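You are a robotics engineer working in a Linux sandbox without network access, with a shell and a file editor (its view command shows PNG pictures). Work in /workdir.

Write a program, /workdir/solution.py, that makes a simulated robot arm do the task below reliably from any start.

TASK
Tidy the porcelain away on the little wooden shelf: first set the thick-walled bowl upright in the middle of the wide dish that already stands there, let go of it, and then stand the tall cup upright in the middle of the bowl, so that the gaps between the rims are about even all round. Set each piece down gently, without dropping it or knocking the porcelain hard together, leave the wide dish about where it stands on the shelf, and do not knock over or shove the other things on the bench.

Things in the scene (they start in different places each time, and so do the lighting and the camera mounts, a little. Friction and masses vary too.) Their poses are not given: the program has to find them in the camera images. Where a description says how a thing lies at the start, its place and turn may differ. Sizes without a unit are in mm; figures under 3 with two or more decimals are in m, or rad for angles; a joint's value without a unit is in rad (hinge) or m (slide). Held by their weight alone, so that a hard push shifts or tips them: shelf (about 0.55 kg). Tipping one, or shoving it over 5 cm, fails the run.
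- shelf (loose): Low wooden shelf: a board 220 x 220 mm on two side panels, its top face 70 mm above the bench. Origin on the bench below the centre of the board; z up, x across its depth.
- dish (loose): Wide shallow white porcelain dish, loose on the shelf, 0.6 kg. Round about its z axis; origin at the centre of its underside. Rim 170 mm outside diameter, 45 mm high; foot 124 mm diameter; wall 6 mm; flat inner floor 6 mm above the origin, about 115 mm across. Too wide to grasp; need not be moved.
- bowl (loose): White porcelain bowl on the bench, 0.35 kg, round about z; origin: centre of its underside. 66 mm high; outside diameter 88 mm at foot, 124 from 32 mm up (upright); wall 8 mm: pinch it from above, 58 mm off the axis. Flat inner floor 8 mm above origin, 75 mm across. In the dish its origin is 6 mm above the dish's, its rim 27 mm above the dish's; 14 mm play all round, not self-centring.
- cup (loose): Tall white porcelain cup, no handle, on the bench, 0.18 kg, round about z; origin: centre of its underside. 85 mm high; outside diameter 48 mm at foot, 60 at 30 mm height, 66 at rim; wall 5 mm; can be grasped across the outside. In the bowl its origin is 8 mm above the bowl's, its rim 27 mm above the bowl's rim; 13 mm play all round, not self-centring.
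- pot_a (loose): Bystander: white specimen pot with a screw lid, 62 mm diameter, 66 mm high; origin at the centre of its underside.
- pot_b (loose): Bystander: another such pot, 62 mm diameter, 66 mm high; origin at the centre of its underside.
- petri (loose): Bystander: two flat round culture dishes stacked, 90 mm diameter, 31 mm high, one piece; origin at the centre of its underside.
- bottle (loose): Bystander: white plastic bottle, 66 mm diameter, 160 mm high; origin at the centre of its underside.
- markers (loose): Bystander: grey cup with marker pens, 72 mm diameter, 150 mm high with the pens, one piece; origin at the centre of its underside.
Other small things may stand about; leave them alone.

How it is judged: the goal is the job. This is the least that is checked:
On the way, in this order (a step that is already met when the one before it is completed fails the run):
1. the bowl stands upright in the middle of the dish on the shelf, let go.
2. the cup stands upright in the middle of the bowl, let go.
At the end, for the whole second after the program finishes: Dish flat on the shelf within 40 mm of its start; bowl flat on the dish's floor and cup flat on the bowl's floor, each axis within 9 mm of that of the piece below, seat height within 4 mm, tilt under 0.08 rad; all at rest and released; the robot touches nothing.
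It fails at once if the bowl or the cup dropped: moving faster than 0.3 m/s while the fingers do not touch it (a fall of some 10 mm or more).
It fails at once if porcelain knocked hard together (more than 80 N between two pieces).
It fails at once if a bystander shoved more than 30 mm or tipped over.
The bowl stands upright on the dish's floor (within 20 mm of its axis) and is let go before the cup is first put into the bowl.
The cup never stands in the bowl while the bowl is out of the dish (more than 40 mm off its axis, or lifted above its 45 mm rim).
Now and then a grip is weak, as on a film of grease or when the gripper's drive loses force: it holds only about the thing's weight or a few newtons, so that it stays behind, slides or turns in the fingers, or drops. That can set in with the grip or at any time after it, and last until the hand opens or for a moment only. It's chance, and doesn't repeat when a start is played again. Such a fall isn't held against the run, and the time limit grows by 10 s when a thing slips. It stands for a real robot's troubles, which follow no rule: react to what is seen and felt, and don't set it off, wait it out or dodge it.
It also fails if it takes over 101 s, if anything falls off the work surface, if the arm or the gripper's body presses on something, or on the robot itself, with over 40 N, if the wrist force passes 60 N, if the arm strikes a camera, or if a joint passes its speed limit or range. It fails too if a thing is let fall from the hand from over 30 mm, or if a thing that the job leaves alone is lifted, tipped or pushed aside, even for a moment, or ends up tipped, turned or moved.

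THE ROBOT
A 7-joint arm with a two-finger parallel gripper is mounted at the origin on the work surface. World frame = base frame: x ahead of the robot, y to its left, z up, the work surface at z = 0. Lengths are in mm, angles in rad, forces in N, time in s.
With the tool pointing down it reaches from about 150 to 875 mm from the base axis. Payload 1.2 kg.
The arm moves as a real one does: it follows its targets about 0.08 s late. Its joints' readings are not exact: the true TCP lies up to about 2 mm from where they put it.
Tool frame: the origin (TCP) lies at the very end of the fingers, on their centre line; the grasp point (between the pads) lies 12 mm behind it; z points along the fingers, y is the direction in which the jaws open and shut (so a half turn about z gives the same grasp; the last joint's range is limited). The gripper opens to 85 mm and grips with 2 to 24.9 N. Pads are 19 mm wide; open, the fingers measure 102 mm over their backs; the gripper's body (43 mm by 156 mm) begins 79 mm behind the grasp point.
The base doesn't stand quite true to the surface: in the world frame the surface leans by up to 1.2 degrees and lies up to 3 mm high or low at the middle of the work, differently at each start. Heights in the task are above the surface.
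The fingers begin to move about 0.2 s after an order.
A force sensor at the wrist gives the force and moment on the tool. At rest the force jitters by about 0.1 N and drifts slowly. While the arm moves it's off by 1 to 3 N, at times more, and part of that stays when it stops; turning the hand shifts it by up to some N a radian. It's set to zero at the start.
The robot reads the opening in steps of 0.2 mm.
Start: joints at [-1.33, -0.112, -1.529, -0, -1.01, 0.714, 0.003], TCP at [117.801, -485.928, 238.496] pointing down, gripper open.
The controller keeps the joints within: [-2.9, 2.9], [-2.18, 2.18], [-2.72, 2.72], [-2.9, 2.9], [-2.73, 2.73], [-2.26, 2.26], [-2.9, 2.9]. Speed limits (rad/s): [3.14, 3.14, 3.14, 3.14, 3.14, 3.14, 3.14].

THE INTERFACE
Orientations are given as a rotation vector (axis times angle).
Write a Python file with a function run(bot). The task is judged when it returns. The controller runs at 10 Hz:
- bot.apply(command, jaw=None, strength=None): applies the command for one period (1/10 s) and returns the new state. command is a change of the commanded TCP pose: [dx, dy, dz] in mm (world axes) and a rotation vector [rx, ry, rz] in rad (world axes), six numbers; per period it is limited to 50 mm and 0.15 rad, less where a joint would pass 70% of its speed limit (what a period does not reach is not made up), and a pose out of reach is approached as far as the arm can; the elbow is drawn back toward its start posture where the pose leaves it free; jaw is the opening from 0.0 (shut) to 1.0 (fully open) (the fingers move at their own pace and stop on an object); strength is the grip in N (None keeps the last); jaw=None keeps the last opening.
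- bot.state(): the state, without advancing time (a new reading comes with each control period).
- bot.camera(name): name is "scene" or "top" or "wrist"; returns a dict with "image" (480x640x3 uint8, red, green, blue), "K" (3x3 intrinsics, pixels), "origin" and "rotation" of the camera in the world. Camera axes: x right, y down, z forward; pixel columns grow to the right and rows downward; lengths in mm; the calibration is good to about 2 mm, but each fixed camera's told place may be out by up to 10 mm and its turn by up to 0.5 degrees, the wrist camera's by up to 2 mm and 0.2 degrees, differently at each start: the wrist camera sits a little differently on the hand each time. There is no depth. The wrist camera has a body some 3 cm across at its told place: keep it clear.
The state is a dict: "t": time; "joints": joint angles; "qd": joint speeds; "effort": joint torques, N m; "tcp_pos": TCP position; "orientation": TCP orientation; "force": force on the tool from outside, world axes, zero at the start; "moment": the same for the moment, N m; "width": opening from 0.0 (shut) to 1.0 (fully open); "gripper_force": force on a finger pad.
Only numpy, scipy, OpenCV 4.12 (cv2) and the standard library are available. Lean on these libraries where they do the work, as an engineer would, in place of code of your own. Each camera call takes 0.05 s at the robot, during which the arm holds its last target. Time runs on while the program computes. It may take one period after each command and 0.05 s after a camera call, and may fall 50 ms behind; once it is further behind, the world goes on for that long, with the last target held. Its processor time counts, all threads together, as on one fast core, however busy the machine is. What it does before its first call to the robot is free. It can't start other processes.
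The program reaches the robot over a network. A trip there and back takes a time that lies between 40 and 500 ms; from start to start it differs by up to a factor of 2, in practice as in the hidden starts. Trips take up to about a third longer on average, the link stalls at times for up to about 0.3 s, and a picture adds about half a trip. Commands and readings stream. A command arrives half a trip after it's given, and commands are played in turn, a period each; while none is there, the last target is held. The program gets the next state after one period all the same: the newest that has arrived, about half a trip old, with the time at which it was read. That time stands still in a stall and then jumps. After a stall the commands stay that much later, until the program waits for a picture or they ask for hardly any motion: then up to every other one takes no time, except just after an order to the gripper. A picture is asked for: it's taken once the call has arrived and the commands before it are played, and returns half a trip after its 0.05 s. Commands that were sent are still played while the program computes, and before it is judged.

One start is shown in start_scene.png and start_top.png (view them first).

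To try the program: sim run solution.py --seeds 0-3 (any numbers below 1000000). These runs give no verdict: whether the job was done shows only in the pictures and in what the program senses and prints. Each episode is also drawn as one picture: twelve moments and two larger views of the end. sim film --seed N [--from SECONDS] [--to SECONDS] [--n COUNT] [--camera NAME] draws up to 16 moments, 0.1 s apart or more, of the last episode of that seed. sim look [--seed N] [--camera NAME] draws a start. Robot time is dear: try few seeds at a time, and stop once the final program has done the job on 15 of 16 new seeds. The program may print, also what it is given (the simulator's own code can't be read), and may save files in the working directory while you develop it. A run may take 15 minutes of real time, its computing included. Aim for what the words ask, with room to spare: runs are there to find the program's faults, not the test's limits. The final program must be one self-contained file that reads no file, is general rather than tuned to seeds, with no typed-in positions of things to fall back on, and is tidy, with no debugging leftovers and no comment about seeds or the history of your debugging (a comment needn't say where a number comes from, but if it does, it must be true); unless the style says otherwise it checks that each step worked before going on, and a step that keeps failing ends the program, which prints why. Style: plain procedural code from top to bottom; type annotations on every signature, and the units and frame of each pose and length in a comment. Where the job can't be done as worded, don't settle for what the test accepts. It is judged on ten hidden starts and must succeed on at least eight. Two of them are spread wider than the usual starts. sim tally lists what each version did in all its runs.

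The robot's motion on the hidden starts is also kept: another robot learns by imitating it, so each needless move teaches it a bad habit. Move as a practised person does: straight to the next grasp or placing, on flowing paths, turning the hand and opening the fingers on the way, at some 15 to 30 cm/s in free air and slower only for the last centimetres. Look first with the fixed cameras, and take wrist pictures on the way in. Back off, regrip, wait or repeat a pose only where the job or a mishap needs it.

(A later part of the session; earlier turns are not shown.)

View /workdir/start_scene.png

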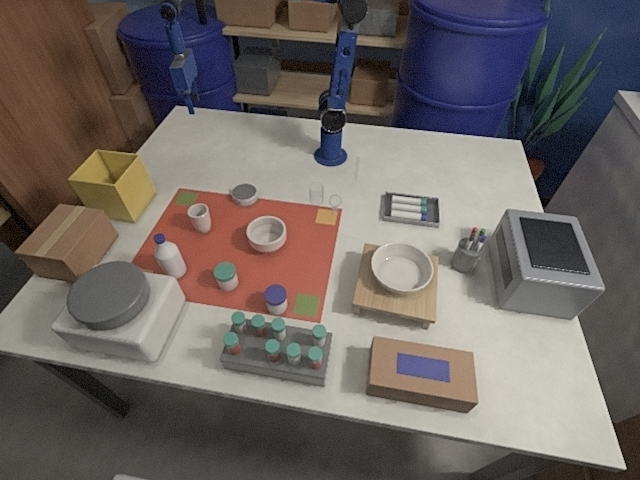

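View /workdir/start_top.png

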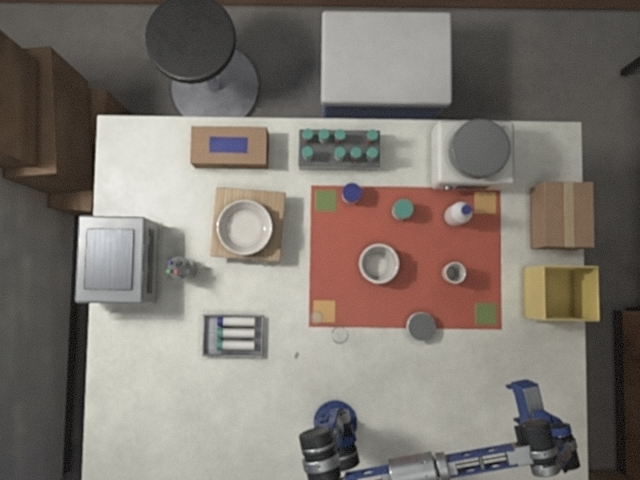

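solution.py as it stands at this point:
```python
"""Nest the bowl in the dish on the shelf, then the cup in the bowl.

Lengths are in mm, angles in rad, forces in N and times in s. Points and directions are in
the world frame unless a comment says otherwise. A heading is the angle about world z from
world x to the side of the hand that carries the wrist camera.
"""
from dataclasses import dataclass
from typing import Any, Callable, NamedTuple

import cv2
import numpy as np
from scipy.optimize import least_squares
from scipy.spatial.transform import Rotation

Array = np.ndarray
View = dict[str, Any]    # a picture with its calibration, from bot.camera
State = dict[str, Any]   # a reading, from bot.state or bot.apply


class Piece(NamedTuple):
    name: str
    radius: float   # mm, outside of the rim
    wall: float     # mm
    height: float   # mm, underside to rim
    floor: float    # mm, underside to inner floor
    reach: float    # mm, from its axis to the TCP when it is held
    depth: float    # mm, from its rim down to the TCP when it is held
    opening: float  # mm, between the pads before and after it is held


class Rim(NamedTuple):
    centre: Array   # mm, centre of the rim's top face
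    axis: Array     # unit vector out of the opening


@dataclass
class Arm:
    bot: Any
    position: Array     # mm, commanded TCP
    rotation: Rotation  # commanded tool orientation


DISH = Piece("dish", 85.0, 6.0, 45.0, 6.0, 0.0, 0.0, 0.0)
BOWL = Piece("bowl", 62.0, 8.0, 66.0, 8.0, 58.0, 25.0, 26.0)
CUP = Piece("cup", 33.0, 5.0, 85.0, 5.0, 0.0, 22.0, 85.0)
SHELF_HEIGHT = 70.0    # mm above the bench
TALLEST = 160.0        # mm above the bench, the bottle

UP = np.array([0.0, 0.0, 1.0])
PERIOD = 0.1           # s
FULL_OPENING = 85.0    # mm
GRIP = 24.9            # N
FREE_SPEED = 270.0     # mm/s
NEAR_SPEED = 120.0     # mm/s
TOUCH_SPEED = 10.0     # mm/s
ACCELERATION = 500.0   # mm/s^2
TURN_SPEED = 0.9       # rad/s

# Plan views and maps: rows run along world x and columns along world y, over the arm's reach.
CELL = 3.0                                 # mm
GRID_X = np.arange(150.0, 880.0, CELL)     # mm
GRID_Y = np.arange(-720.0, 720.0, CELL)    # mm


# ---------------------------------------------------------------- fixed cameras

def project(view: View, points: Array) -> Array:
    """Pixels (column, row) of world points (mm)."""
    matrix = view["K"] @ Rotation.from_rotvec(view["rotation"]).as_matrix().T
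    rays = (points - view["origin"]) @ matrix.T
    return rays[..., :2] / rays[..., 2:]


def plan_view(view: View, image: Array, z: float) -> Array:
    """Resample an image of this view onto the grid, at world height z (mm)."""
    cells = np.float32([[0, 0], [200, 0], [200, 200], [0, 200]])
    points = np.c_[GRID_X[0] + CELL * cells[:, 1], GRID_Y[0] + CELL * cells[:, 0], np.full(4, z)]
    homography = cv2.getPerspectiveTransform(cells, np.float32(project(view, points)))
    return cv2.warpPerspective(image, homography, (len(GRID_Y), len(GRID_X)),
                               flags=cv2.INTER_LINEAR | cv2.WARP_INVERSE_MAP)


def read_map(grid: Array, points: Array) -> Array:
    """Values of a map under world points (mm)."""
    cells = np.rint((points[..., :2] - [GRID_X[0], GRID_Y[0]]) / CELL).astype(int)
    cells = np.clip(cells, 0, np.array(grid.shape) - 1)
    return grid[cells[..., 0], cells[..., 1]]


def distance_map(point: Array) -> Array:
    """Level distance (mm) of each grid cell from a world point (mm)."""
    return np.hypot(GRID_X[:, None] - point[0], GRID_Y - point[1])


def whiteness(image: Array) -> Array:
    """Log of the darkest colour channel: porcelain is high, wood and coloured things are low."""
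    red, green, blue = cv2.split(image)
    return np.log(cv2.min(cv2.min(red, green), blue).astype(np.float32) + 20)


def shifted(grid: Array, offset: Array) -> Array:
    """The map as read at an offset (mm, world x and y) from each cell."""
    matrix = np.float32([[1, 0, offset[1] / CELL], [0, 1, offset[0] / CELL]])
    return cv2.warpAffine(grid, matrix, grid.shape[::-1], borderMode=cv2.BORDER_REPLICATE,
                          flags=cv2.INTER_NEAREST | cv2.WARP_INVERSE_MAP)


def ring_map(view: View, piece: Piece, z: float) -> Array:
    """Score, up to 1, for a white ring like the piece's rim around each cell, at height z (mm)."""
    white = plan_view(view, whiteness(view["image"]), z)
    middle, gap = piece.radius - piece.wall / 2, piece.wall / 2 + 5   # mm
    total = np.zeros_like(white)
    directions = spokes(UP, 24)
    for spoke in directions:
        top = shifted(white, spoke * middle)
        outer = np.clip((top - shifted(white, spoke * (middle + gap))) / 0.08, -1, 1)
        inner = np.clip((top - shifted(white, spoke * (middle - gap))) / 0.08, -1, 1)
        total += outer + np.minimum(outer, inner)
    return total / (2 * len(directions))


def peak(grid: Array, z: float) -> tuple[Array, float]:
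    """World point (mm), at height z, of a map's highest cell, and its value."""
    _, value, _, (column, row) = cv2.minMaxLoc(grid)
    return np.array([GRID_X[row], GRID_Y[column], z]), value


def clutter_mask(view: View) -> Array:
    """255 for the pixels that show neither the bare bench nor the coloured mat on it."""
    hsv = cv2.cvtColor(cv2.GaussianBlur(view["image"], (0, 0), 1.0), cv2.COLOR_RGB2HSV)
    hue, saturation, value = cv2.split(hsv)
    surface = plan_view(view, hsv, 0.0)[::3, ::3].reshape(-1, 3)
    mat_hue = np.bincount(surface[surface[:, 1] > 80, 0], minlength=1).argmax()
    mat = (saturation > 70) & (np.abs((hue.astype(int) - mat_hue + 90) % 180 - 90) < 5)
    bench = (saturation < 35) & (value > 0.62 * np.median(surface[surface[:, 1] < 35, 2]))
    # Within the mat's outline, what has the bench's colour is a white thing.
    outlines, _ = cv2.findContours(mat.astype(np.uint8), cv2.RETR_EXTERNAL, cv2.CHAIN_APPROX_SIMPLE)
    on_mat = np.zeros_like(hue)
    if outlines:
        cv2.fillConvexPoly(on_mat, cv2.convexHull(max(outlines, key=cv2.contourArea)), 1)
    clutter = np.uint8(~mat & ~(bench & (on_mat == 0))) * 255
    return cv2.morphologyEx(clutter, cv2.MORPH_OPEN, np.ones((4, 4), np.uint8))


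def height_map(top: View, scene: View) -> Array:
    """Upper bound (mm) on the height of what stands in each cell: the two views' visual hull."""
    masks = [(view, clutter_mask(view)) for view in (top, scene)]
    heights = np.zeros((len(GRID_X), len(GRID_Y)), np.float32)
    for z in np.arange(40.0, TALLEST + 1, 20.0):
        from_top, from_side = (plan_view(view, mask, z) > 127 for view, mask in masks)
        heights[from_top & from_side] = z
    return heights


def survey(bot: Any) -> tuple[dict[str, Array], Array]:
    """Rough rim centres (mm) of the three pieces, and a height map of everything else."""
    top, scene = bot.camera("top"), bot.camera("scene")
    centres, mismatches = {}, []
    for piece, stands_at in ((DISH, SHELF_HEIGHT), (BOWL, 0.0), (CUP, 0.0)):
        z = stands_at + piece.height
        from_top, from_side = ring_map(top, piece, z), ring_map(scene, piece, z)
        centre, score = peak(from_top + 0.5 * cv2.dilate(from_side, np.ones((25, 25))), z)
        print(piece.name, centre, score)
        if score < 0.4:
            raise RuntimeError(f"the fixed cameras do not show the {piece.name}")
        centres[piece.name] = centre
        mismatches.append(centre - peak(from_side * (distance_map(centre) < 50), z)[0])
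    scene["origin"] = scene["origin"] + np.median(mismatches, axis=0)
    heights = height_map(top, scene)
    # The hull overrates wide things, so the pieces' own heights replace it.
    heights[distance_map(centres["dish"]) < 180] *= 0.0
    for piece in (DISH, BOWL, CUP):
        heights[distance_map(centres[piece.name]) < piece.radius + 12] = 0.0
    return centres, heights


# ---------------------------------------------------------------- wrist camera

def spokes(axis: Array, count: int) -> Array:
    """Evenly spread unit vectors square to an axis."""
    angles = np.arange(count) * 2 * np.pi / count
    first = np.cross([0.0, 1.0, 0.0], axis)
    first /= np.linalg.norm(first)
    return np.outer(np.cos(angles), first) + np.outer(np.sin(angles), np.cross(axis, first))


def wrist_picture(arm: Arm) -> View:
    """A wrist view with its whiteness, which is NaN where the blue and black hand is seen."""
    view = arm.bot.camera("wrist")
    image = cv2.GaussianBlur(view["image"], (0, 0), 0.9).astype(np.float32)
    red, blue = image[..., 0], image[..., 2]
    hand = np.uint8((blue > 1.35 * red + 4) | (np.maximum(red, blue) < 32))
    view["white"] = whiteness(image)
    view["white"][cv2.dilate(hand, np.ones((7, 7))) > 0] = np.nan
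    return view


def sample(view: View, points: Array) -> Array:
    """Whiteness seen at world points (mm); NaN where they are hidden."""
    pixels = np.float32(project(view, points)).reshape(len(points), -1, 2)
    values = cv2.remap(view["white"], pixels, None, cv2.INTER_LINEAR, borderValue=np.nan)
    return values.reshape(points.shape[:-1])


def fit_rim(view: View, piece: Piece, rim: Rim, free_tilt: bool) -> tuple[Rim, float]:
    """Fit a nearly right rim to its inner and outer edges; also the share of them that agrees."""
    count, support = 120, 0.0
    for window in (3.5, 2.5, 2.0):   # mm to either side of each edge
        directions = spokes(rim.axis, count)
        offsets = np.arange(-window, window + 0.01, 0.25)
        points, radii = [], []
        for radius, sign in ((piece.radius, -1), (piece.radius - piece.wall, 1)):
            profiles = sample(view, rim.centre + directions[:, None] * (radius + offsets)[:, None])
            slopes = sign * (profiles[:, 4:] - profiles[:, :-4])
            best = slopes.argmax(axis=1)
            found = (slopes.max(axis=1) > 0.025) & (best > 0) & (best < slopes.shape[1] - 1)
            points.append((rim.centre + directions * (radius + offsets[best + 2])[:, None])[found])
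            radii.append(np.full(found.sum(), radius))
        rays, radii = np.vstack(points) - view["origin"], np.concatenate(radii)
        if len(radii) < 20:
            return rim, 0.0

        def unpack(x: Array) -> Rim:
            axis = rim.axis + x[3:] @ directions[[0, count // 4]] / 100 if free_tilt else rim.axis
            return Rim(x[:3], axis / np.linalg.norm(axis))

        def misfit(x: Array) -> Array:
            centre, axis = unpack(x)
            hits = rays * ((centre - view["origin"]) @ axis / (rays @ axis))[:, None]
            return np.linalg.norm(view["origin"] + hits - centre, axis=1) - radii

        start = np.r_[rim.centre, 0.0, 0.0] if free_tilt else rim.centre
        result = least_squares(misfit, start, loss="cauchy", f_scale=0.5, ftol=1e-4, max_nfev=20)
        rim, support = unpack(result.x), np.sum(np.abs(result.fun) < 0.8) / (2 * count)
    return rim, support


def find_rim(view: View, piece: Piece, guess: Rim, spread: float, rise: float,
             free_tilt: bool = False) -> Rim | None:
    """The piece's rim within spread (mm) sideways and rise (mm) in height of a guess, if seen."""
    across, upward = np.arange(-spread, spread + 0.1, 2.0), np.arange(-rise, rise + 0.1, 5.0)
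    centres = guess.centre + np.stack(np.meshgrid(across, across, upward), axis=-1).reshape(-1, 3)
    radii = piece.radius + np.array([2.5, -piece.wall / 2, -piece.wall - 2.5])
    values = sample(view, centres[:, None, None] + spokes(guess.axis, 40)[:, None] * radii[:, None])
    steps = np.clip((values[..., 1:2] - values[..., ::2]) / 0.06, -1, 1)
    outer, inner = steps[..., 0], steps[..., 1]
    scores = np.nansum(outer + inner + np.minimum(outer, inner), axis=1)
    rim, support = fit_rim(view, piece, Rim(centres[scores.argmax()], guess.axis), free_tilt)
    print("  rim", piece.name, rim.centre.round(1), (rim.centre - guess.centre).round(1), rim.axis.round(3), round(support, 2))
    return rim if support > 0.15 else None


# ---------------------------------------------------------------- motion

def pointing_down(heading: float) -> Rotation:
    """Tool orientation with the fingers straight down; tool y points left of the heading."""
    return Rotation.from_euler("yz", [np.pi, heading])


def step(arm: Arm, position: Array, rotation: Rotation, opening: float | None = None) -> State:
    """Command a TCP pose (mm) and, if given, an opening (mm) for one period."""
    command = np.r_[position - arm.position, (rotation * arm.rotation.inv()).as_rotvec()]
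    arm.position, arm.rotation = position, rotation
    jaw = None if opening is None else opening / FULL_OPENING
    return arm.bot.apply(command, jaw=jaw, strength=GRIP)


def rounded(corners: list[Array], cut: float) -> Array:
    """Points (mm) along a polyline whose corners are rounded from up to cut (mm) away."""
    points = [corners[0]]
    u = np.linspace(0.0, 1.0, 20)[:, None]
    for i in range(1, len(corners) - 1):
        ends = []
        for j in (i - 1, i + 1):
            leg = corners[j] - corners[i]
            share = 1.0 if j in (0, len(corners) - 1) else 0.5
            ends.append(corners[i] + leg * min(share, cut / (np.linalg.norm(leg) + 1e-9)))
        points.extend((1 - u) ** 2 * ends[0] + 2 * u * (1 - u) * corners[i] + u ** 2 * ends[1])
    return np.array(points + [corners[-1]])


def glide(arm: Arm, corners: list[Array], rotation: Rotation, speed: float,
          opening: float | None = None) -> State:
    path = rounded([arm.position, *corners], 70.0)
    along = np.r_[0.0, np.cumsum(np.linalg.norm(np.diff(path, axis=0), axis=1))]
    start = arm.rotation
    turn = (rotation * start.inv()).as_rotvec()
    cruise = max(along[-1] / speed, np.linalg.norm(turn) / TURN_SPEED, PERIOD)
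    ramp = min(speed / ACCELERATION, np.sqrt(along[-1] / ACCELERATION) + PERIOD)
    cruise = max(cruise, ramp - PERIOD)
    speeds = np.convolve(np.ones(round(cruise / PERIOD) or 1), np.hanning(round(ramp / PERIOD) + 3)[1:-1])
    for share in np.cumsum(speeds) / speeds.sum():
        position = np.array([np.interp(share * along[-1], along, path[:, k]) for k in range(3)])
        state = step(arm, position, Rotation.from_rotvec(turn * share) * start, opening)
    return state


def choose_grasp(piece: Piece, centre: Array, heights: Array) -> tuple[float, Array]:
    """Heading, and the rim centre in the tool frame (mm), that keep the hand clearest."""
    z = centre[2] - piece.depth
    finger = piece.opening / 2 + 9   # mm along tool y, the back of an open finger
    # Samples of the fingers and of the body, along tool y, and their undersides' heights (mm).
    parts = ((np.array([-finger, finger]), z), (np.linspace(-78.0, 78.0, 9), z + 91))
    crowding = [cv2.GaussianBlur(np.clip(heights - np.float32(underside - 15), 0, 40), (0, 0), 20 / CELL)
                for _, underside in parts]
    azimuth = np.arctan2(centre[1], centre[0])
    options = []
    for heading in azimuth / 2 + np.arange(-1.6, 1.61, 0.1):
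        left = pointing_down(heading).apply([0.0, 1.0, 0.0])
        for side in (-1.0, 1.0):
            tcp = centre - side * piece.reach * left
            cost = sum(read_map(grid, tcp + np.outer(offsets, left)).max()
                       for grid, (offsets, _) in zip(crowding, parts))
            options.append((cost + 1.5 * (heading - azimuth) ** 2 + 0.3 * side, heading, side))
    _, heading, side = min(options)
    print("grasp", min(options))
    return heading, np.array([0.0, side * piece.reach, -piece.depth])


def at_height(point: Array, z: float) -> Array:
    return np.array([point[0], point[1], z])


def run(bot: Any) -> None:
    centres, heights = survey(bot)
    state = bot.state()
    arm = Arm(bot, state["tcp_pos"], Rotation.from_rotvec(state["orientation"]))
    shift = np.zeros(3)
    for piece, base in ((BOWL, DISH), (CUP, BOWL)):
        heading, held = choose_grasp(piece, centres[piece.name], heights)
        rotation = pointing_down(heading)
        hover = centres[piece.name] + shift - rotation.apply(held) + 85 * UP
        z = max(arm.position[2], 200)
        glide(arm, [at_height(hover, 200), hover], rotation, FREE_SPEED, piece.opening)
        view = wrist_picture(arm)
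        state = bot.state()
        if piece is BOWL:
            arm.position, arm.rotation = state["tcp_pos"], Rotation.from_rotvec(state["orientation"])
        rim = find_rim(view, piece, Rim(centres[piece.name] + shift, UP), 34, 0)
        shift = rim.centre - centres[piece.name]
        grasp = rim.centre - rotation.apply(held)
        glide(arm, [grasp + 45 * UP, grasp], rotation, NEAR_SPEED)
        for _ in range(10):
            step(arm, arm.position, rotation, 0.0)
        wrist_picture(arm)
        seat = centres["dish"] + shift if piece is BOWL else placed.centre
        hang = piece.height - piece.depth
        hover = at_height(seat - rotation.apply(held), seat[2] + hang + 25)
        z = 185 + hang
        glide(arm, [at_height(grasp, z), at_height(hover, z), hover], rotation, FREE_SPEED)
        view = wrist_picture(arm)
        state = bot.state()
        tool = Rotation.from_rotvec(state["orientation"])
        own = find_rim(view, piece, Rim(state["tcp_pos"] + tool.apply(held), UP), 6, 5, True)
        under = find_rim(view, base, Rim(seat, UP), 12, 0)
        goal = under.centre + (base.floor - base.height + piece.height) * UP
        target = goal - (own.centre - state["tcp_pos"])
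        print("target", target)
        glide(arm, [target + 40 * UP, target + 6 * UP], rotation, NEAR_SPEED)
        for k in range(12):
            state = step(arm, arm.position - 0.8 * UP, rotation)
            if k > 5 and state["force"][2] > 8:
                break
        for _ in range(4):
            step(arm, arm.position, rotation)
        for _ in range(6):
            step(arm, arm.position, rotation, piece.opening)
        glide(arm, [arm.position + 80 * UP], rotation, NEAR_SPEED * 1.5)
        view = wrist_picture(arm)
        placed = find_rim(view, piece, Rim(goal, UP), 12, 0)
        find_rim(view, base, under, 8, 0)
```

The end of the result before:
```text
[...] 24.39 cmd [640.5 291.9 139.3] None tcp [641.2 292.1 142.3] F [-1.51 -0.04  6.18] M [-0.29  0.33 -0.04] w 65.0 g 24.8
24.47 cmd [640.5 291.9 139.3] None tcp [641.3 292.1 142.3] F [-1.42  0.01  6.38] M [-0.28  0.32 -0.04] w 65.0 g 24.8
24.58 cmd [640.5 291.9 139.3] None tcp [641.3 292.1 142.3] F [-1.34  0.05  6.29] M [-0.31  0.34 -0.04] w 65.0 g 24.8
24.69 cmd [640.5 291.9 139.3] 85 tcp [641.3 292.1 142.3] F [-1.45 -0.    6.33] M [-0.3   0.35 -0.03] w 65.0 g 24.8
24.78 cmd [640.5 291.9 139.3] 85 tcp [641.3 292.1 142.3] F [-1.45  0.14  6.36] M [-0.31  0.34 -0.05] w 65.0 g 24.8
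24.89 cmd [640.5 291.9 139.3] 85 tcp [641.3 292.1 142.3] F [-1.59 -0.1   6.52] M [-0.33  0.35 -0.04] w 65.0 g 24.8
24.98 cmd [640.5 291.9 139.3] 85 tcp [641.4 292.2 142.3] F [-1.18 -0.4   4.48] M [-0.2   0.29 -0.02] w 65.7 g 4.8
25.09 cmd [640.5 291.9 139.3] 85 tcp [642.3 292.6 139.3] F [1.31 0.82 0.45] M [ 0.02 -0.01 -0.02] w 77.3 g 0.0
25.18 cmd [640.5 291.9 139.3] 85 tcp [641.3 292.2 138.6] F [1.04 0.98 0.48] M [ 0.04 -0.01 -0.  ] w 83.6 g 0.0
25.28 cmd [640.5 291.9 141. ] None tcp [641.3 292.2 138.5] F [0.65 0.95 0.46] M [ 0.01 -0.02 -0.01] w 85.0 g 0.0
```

```bash
cd /workdir; python3 - <<'E'
s=open('solution.py').read()
head=s[:s.index('def height_map(')]
head=head.replace('''BOWL = Piece("bowl", 62.0, 8.0, 66.0, 8.0, 58.0, 25.0, 26.0)
CUP = Piece("cup", 33.0, 5.0, 85.0, 5.0, 0.0, 22.0, 85.0)''','''BOWL = Piece("bowl", 62.0, 8.0, 66.0, 8.0, 58.0, 24.0, 28.0)
CUP = Piece("cup", 33.0, 5.0, 85.0, 5.0, 0.0, 23.0, 83.0)''').replace('TOUCH_SPEED = 10.0 ','TOUCH_SPEED = 12.0 ').replace('FREE_SPEED = 270.0','FREE_SPEED = 260.0')
head=head.replace('ACCELERATION = 500.0   # mm/s^2\n','').replace('TURN_SPEED = 0.9       # rad/s\n','''TURN_SPEED = 0.9       # rad/s
CLEARANCE = 25.0       # mm, beside and above what is passed on the way
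CENTRED = 5.0          # mm, largest offset accepted between the axes of nested pieces
ATTEMPTS = 5           # per piece
''').replace('from scipy.spatial.transform','from scipy.spatial import ConvexHull\nfrom scipy.spatial.transform')
open('solution.py','w').write(head+'''def silhouette(view: View, piece: Piece, rim: Rim, margin: float) -> Array:
    """Outline (pixels) of a piece in a view, widened by margin (mm)."""
    circle = spokes(rim.axis, 24) * (piece.radius + margin)
    levels = ((0.0, 1.0), (piece.height / 2, 1.0), (piece.height, 0.73))   # mm below the rim, scale
    points = np.vstack([rim.centre - below * rim.axis + scale * circle for below, scale in levels])
    return cv2.convexHull(np.int32(project(view, points)))


def height_map(top: View, scene: View, rims: dict[Piece, Rim]) -> Array:
    """Upper bound (mm) on the height of the bystanders and the shelf: two views' visual hull."""
    top_mask, scene_mask = clutter_mask(top), clutter_mask(scene)
    for piece, rim in rims.items():
        cv2.fillConvexPoly(top_mask, silhouette(top, piece, rim, 8.0), 0)
    heights = np.zeros((len(GRID_X), len(GRID_Y)), np.float32)
    for z in np.arange(40.0, TALLEST + 1, 20.0):
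        heights[(plan_view(top, top_mask, z) > 127) & (plan_view(scene, scene_mask, z) > 127)] = z
    # The hull overrates the wide board, whose height is known.
    around_dish = distance_map(rims[DISH].centre) < 180
    heights[around_dish] = np.minimum(heights[around_dish], SHELF_HEIGHT)
    return heights


def survey(bot: Any) -> tuple[dict[Piece, Rim], Array]:
    """Rough rims of the three pieces and a height map (mm) of the rest, from the fixed cameras."""
    top, scene = bot.camera("top"), bot.camera("scene")
    rims, mismatches = {}, []
    for piece, stands_at in ((DISH, SHELF_HEIGHT), (BOWL, 0.0), (CUP, 0.0)):
        z = stands_at + piece.height
        from_top, from_side = ring_map(top, piece, z), ring_map(scene, piece, z)
        centre, score = peak(from_top + 0.5 * cv2.dilate(from_side, np.ones((25, 25))), z)
        if score < 0.6:
            raise RuntimeError(f"the fixed cameras do not show the {piece.name}")
        rims[piece] = Rim(centre, UP)
        mismatches.append(centre - peak(from_side * (distance_map(centre) < 50), z)[0])
    scene["origin"] = scene["origin"] + np.median(mismatches, axis=0)
    return rims, height_map(top, scene, rims)


# ---------------------------------------------------------------- wrist camera

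def spokes(axis: Array, count: int) -> Array:
    """Evenly spread unit vectors square to an axis."""
    angles = np.arange(count) * 2 * np.pi / count
    first = np.cross([0.0, 1.0, 0.0], axis)
    first /= np.linalg.norm(first)
    return np.outer(np.cos(angles), first) + np.outer(np.sin(angles), np.cross(axis, first))


def wrist_picture(bot: Any) -> View:
    """A wrist view with its whiteness, which is NaN where the blue and black hand is seen."""
    view = bot.camera("wrist")
    image = cv2.GaussianBlur(view["image"], (0, 0), 0.9).astype(np.float32)
    red, blue = image[..., 0], image[..., 2]
    hand = np.uint8((blue > 1.35 * red + 4) | (np.maximum(red, blue) < 32))
    view["white"] = whiteness(image)
    view["white"][cv2.dilate(hand, np.ones((7, 7))) > 0] = np.nan
    return view


def blank_out(view: View, piece: Piece, rim: Rim) -> None:
    """Hide a piece in a wrist view, so that its edges are not taken for another's."""
    cv2.fillConvexPoly(view["white"], silhouette(view, piece, rim, 1.5), np.nan)


def sample(view: View, points: Array) -> Array:
    """Whiteness seen at world points (mm); NaN where they are hidden."""
    pixels = np.float32(project(view, points)).reshape(len(points), -1, 2)
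    values = cv2.remap(view["white"], pixels, None, cv2.INTER_LINEAR, borderValue=np.nan)
    return values.reshape(points.shape[:-1])


def fit_rim(view: View, piece: Piece, rim: Rim, free_tilt: bool) -> tuple[Rim, float]:
    """Fit a nearly right rim to its inner and outer edges; also the share of them that agrees."""
    count, support = 120, 0.0
    for window in (3.5, 2.5, 2.0):   # mm to either side of each edge
        directions = spokes(rim.axis, count)
        offsets = np.arange(-window, window + 0.01, 0.25)
        points, radii = [], []
        for radius, sign in ((piece.radius, -1), (piece.radius - piece.wall, 1)):
            profiles = sample(view, rim.centre + directions[:, None] * (radius + offsets)[:, None])
            slopes = sign * (profiles[:, 4:] - profiles[:, :-4])
            # The rim's face is mostly, but not everywhere, brighter than what lies beside it.
            slopes = np.maximum(slopes, -0.4 * slopes)
            best = slopes.argmax(axis=1)
            found = (slopes.max(axis=1) > 0.025) & (best > 0) & (best < slopes.shape[1] - 1)
            points.append((rim.centre + directions * (radius + offsets[best + 2])[:, None])[found])
            radii.append(np.full(found.sum(), radius))
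        rays, radii = np.vstack(points) - view["origin"], np.concatenate(radii)
        if len(radii) < 20:
            return rim, 0.0

        def unpack(x: Array) -> Rim:
            axis = rim.axis + x[3:] @ directions[[0, count // 4]] / 100 if free_tilt else rim.axis
            return Rim(x[:3], axis / np.linalg.norm(axis))

        def misfit(x: Array) -> Array:
            centre, axis = unpack(x)
            hits = rays * ((centre - view["origin"]) @ axis / (rays @ axis))[:, None]
            return np.linalg.norm(view["origin"] + hits - centre, axis=1) - radii

        start = np.r_[rim.centre, 0.0, 0.0] if free_tilt else rim.centre
        result = least_squares(misfit, start, loss="cauchy", f_scale=0.5, ftol=1e-3, max_nfev=12)
        rim, support = unpack(result.x), np.sum(np.abs(result.fun) < 0.8) / (2 * count)
    return rim, support


def search_rim(view: View, piece: Piece, guess: Rim, spread: float, rise: float,
               free_tilt: bool = False) -> tuple[Rim, float]:
    """Best rim within spread (mm) sideways and rise (mm) in height of a guess, and its support."""
    across = np.arange(-spread, spread + 0.1, 2.0)
    sideways = np.stack(np.meshgrid(across, across, [0.0]), axis=-1).reshape(-1, 3)
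    sight = guess.centre - view["origin"]
    radii = piece.radius + np.array([2.5, -piece.wall / 2, -piece.wall - 2.5])
    ring = spokes(guess.axis, 32)[:, None] * radii[:, None]
    seeds = []
    for height in np.linspace(-rise, rise, 1 + 2 * round(rise / 6)):
        centres = guess.centre + sight * height / sight[2] + sideways
        values = sample(view, centres[:, None, None] + ring)
        steps = np.clip((values[..., 1:2] - values[..., ::2]) / 0.06, -1, 1)
        outer, inner = steps[..., 0], steps[..., 1]
        scores = np.nansum(outer + inner + np.minimum(outer, inner), axis=1)
        seeds.append((scores.max(), Rim(centres[scores.argmax()], guess.axis)))
    seeds.sort(key=lambda seed: -seed[0])
    fits = [fit_rim(view, piece, rim, free_tilt) for _, rim in seeds[:3]]
    return max(fits, key=lambda fit: fit[1])

''')
E
cat > t4.py <<'E'
from solution import *
import pickle,time
np.set_printoptions(precision=2,suppress=True,linewidth=200)
class B:
    def __init__(s,v): s.v=v
    def camera(s,n): return dict(s.v)
rng=np.random.default_rng(0)
T={409001:[(2,[(BOWL,[519,-104,66],0)]),(4,[(BOWL,[647,297,209],1),(DISH,[637.6,296,110],0)]),(5,[(BOWL,[639,295,140],0),(DISH,[637.6,296,110],0)]),(8,[(CUP,[638,297,252],1),(BOWL,[639,295,140],0)]),(9,[(CUP,[641,294,164],0),(BOWL,[639,295,140],0),(DISH,[637.6,296,110],0)])],
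386739:[(2,[(BOWL,[466,-321,60],0)]),(4,[(BOWL,[529,302,200],1),(DISH,[522,302,114],0)]),(5,[(BOWL,[520,307,140],0),(DISH,[522,302,114],0)]),(8,[(CUP,[519,314,248],1),(BOWL,[520,307,140],0)]),(9,[(CUP,[521,312,168],0),(BOWL,[520,307,140],0),(DISH,[522,302,114],0)])]}
for r,L in T.items():
    log,pics=pickle.load(open(f'd/run_{r}.pkl','rb'))
    for k,ps in L:
        v=wrist_picture(B(pics[k][1]))
        for p,c,ft in ps:
            t=time.process_time()
            o=[search_rim(v,p,Rim(c+rng.uniform(-1,1,3)*([8,8,10]),UP),14,12,ft) for _ in range(12)]
            t=(time.process_time()-t)/12
            C=np.array([x[0].centre for x in o]);print(r,k,p.name,np.median(C,0),np.ptp(C,axis=0),o[0][0].axis,np.array([min(x[1] for x in o),max(x[1] for x in o)]),round(t,3))
            blank_out(v,p,o[0][0])
E
python3 t4.py
```

```text
409001 2 bowl [ 519.1  -104.6    66.81] [0.07 0.04 0.08] [0. 0. 1.] [0.88 0.9 ] 0.022
409001 4 bowl [647.19 297.49 208.72] [5.48 7.55 9.43] [ 0.   -0.03  1.  ] [0.44 0.55] 0.027
409001 4 dish [638.71 295.97 105.95] [1.09 0.28 2.94] [0. 0. 1.] [0.23 0.25] 0.019
409001 5 bowl [639.28 294.66 139.75] [0.06 0.04 0.13] [0. 0. 1.] [0.7  0.74] 0.022
409001 5 dish [637.55 295.81 109.55] [0.04 0.16 0.56] [0. 0. 1.] [0.45 0.48] 0.02
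409001 8 cup [637.81 297.46 252.26] [0.21 0.04 0.32] [0.02 0.01 1.  ] [0.76 0.79] 0.025
409001 8 bowl [639.01 294.26 138.16] [0.05 0.05 0.15] [0. 0. 1.] [0.53 0.55] 0.021
409001 9 cup [641.62 294.29 164.2 ] [0.04 0.04 0.15] [0. 0. 1.] [0.98 0.99] 0.02
409001 9 bowl [638.84 294.16 139.5 ] [0.04 0.05 0.17] [0. 0. 1.] [0.8  0.83] 0.021
409001 9 dish [637.27 296.02 109.54] [0.05 0.04 0.18] [0. 0. 1.] [0.56 0.57] 0.019
386739 2 bowl [ 465.89 -320.75   59.03] [0.08 0.05 0.12] [0. 0. 1.] [0.75 0.76] 0.019
386739 4 bowl [529.24 301.08 201.29] [9.32 4.49 8.84] [-0.02  0.05  1.  ] [0.36 0.53] 0.023
386739 4 dish [521.98 303.43 112.51] [0.04 0.11 0.46] [0. 0. 1.] [0.23 0.24] 0.018
386739 5 bowl [523.38 308.91 143.26] [0.05 0.04 0.09] [0. 0. 1.] [0.68 0.72] 0.018
386739 5 dish [523.36 304.5  114.38] [0.04 0.05 0.11] [0. 0. 1.] [0.48 0.5 ] 0.018
386739 8 cup [518.94 313.54 250.87] [0.38 0.07 0.75] [-0.05 -0.01  1.  ] [0.62 0.66] 0.023
386739 8 bowl [522.76 308.68 142.73] [0.05 0.06 0.17] [0. 0. 1.] [0.51 0.55] 0.018
386739 9 cup [521.41 312.01 168.62] [0.03 0.03 0.08] [0. 0. 1.] [0.88 0.89] 0.019
386739 9 bowl [522.71 308.54 142.76] [0.05 0.05 0.1 ] [0. 0. 1.] [0.77 0.8 ] 0.02
386739 9 dish [523.08 304.21 114.33] [0.05 0.03 0.12] [0. 0. 1.] [0.55 0.56] 0.018
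```

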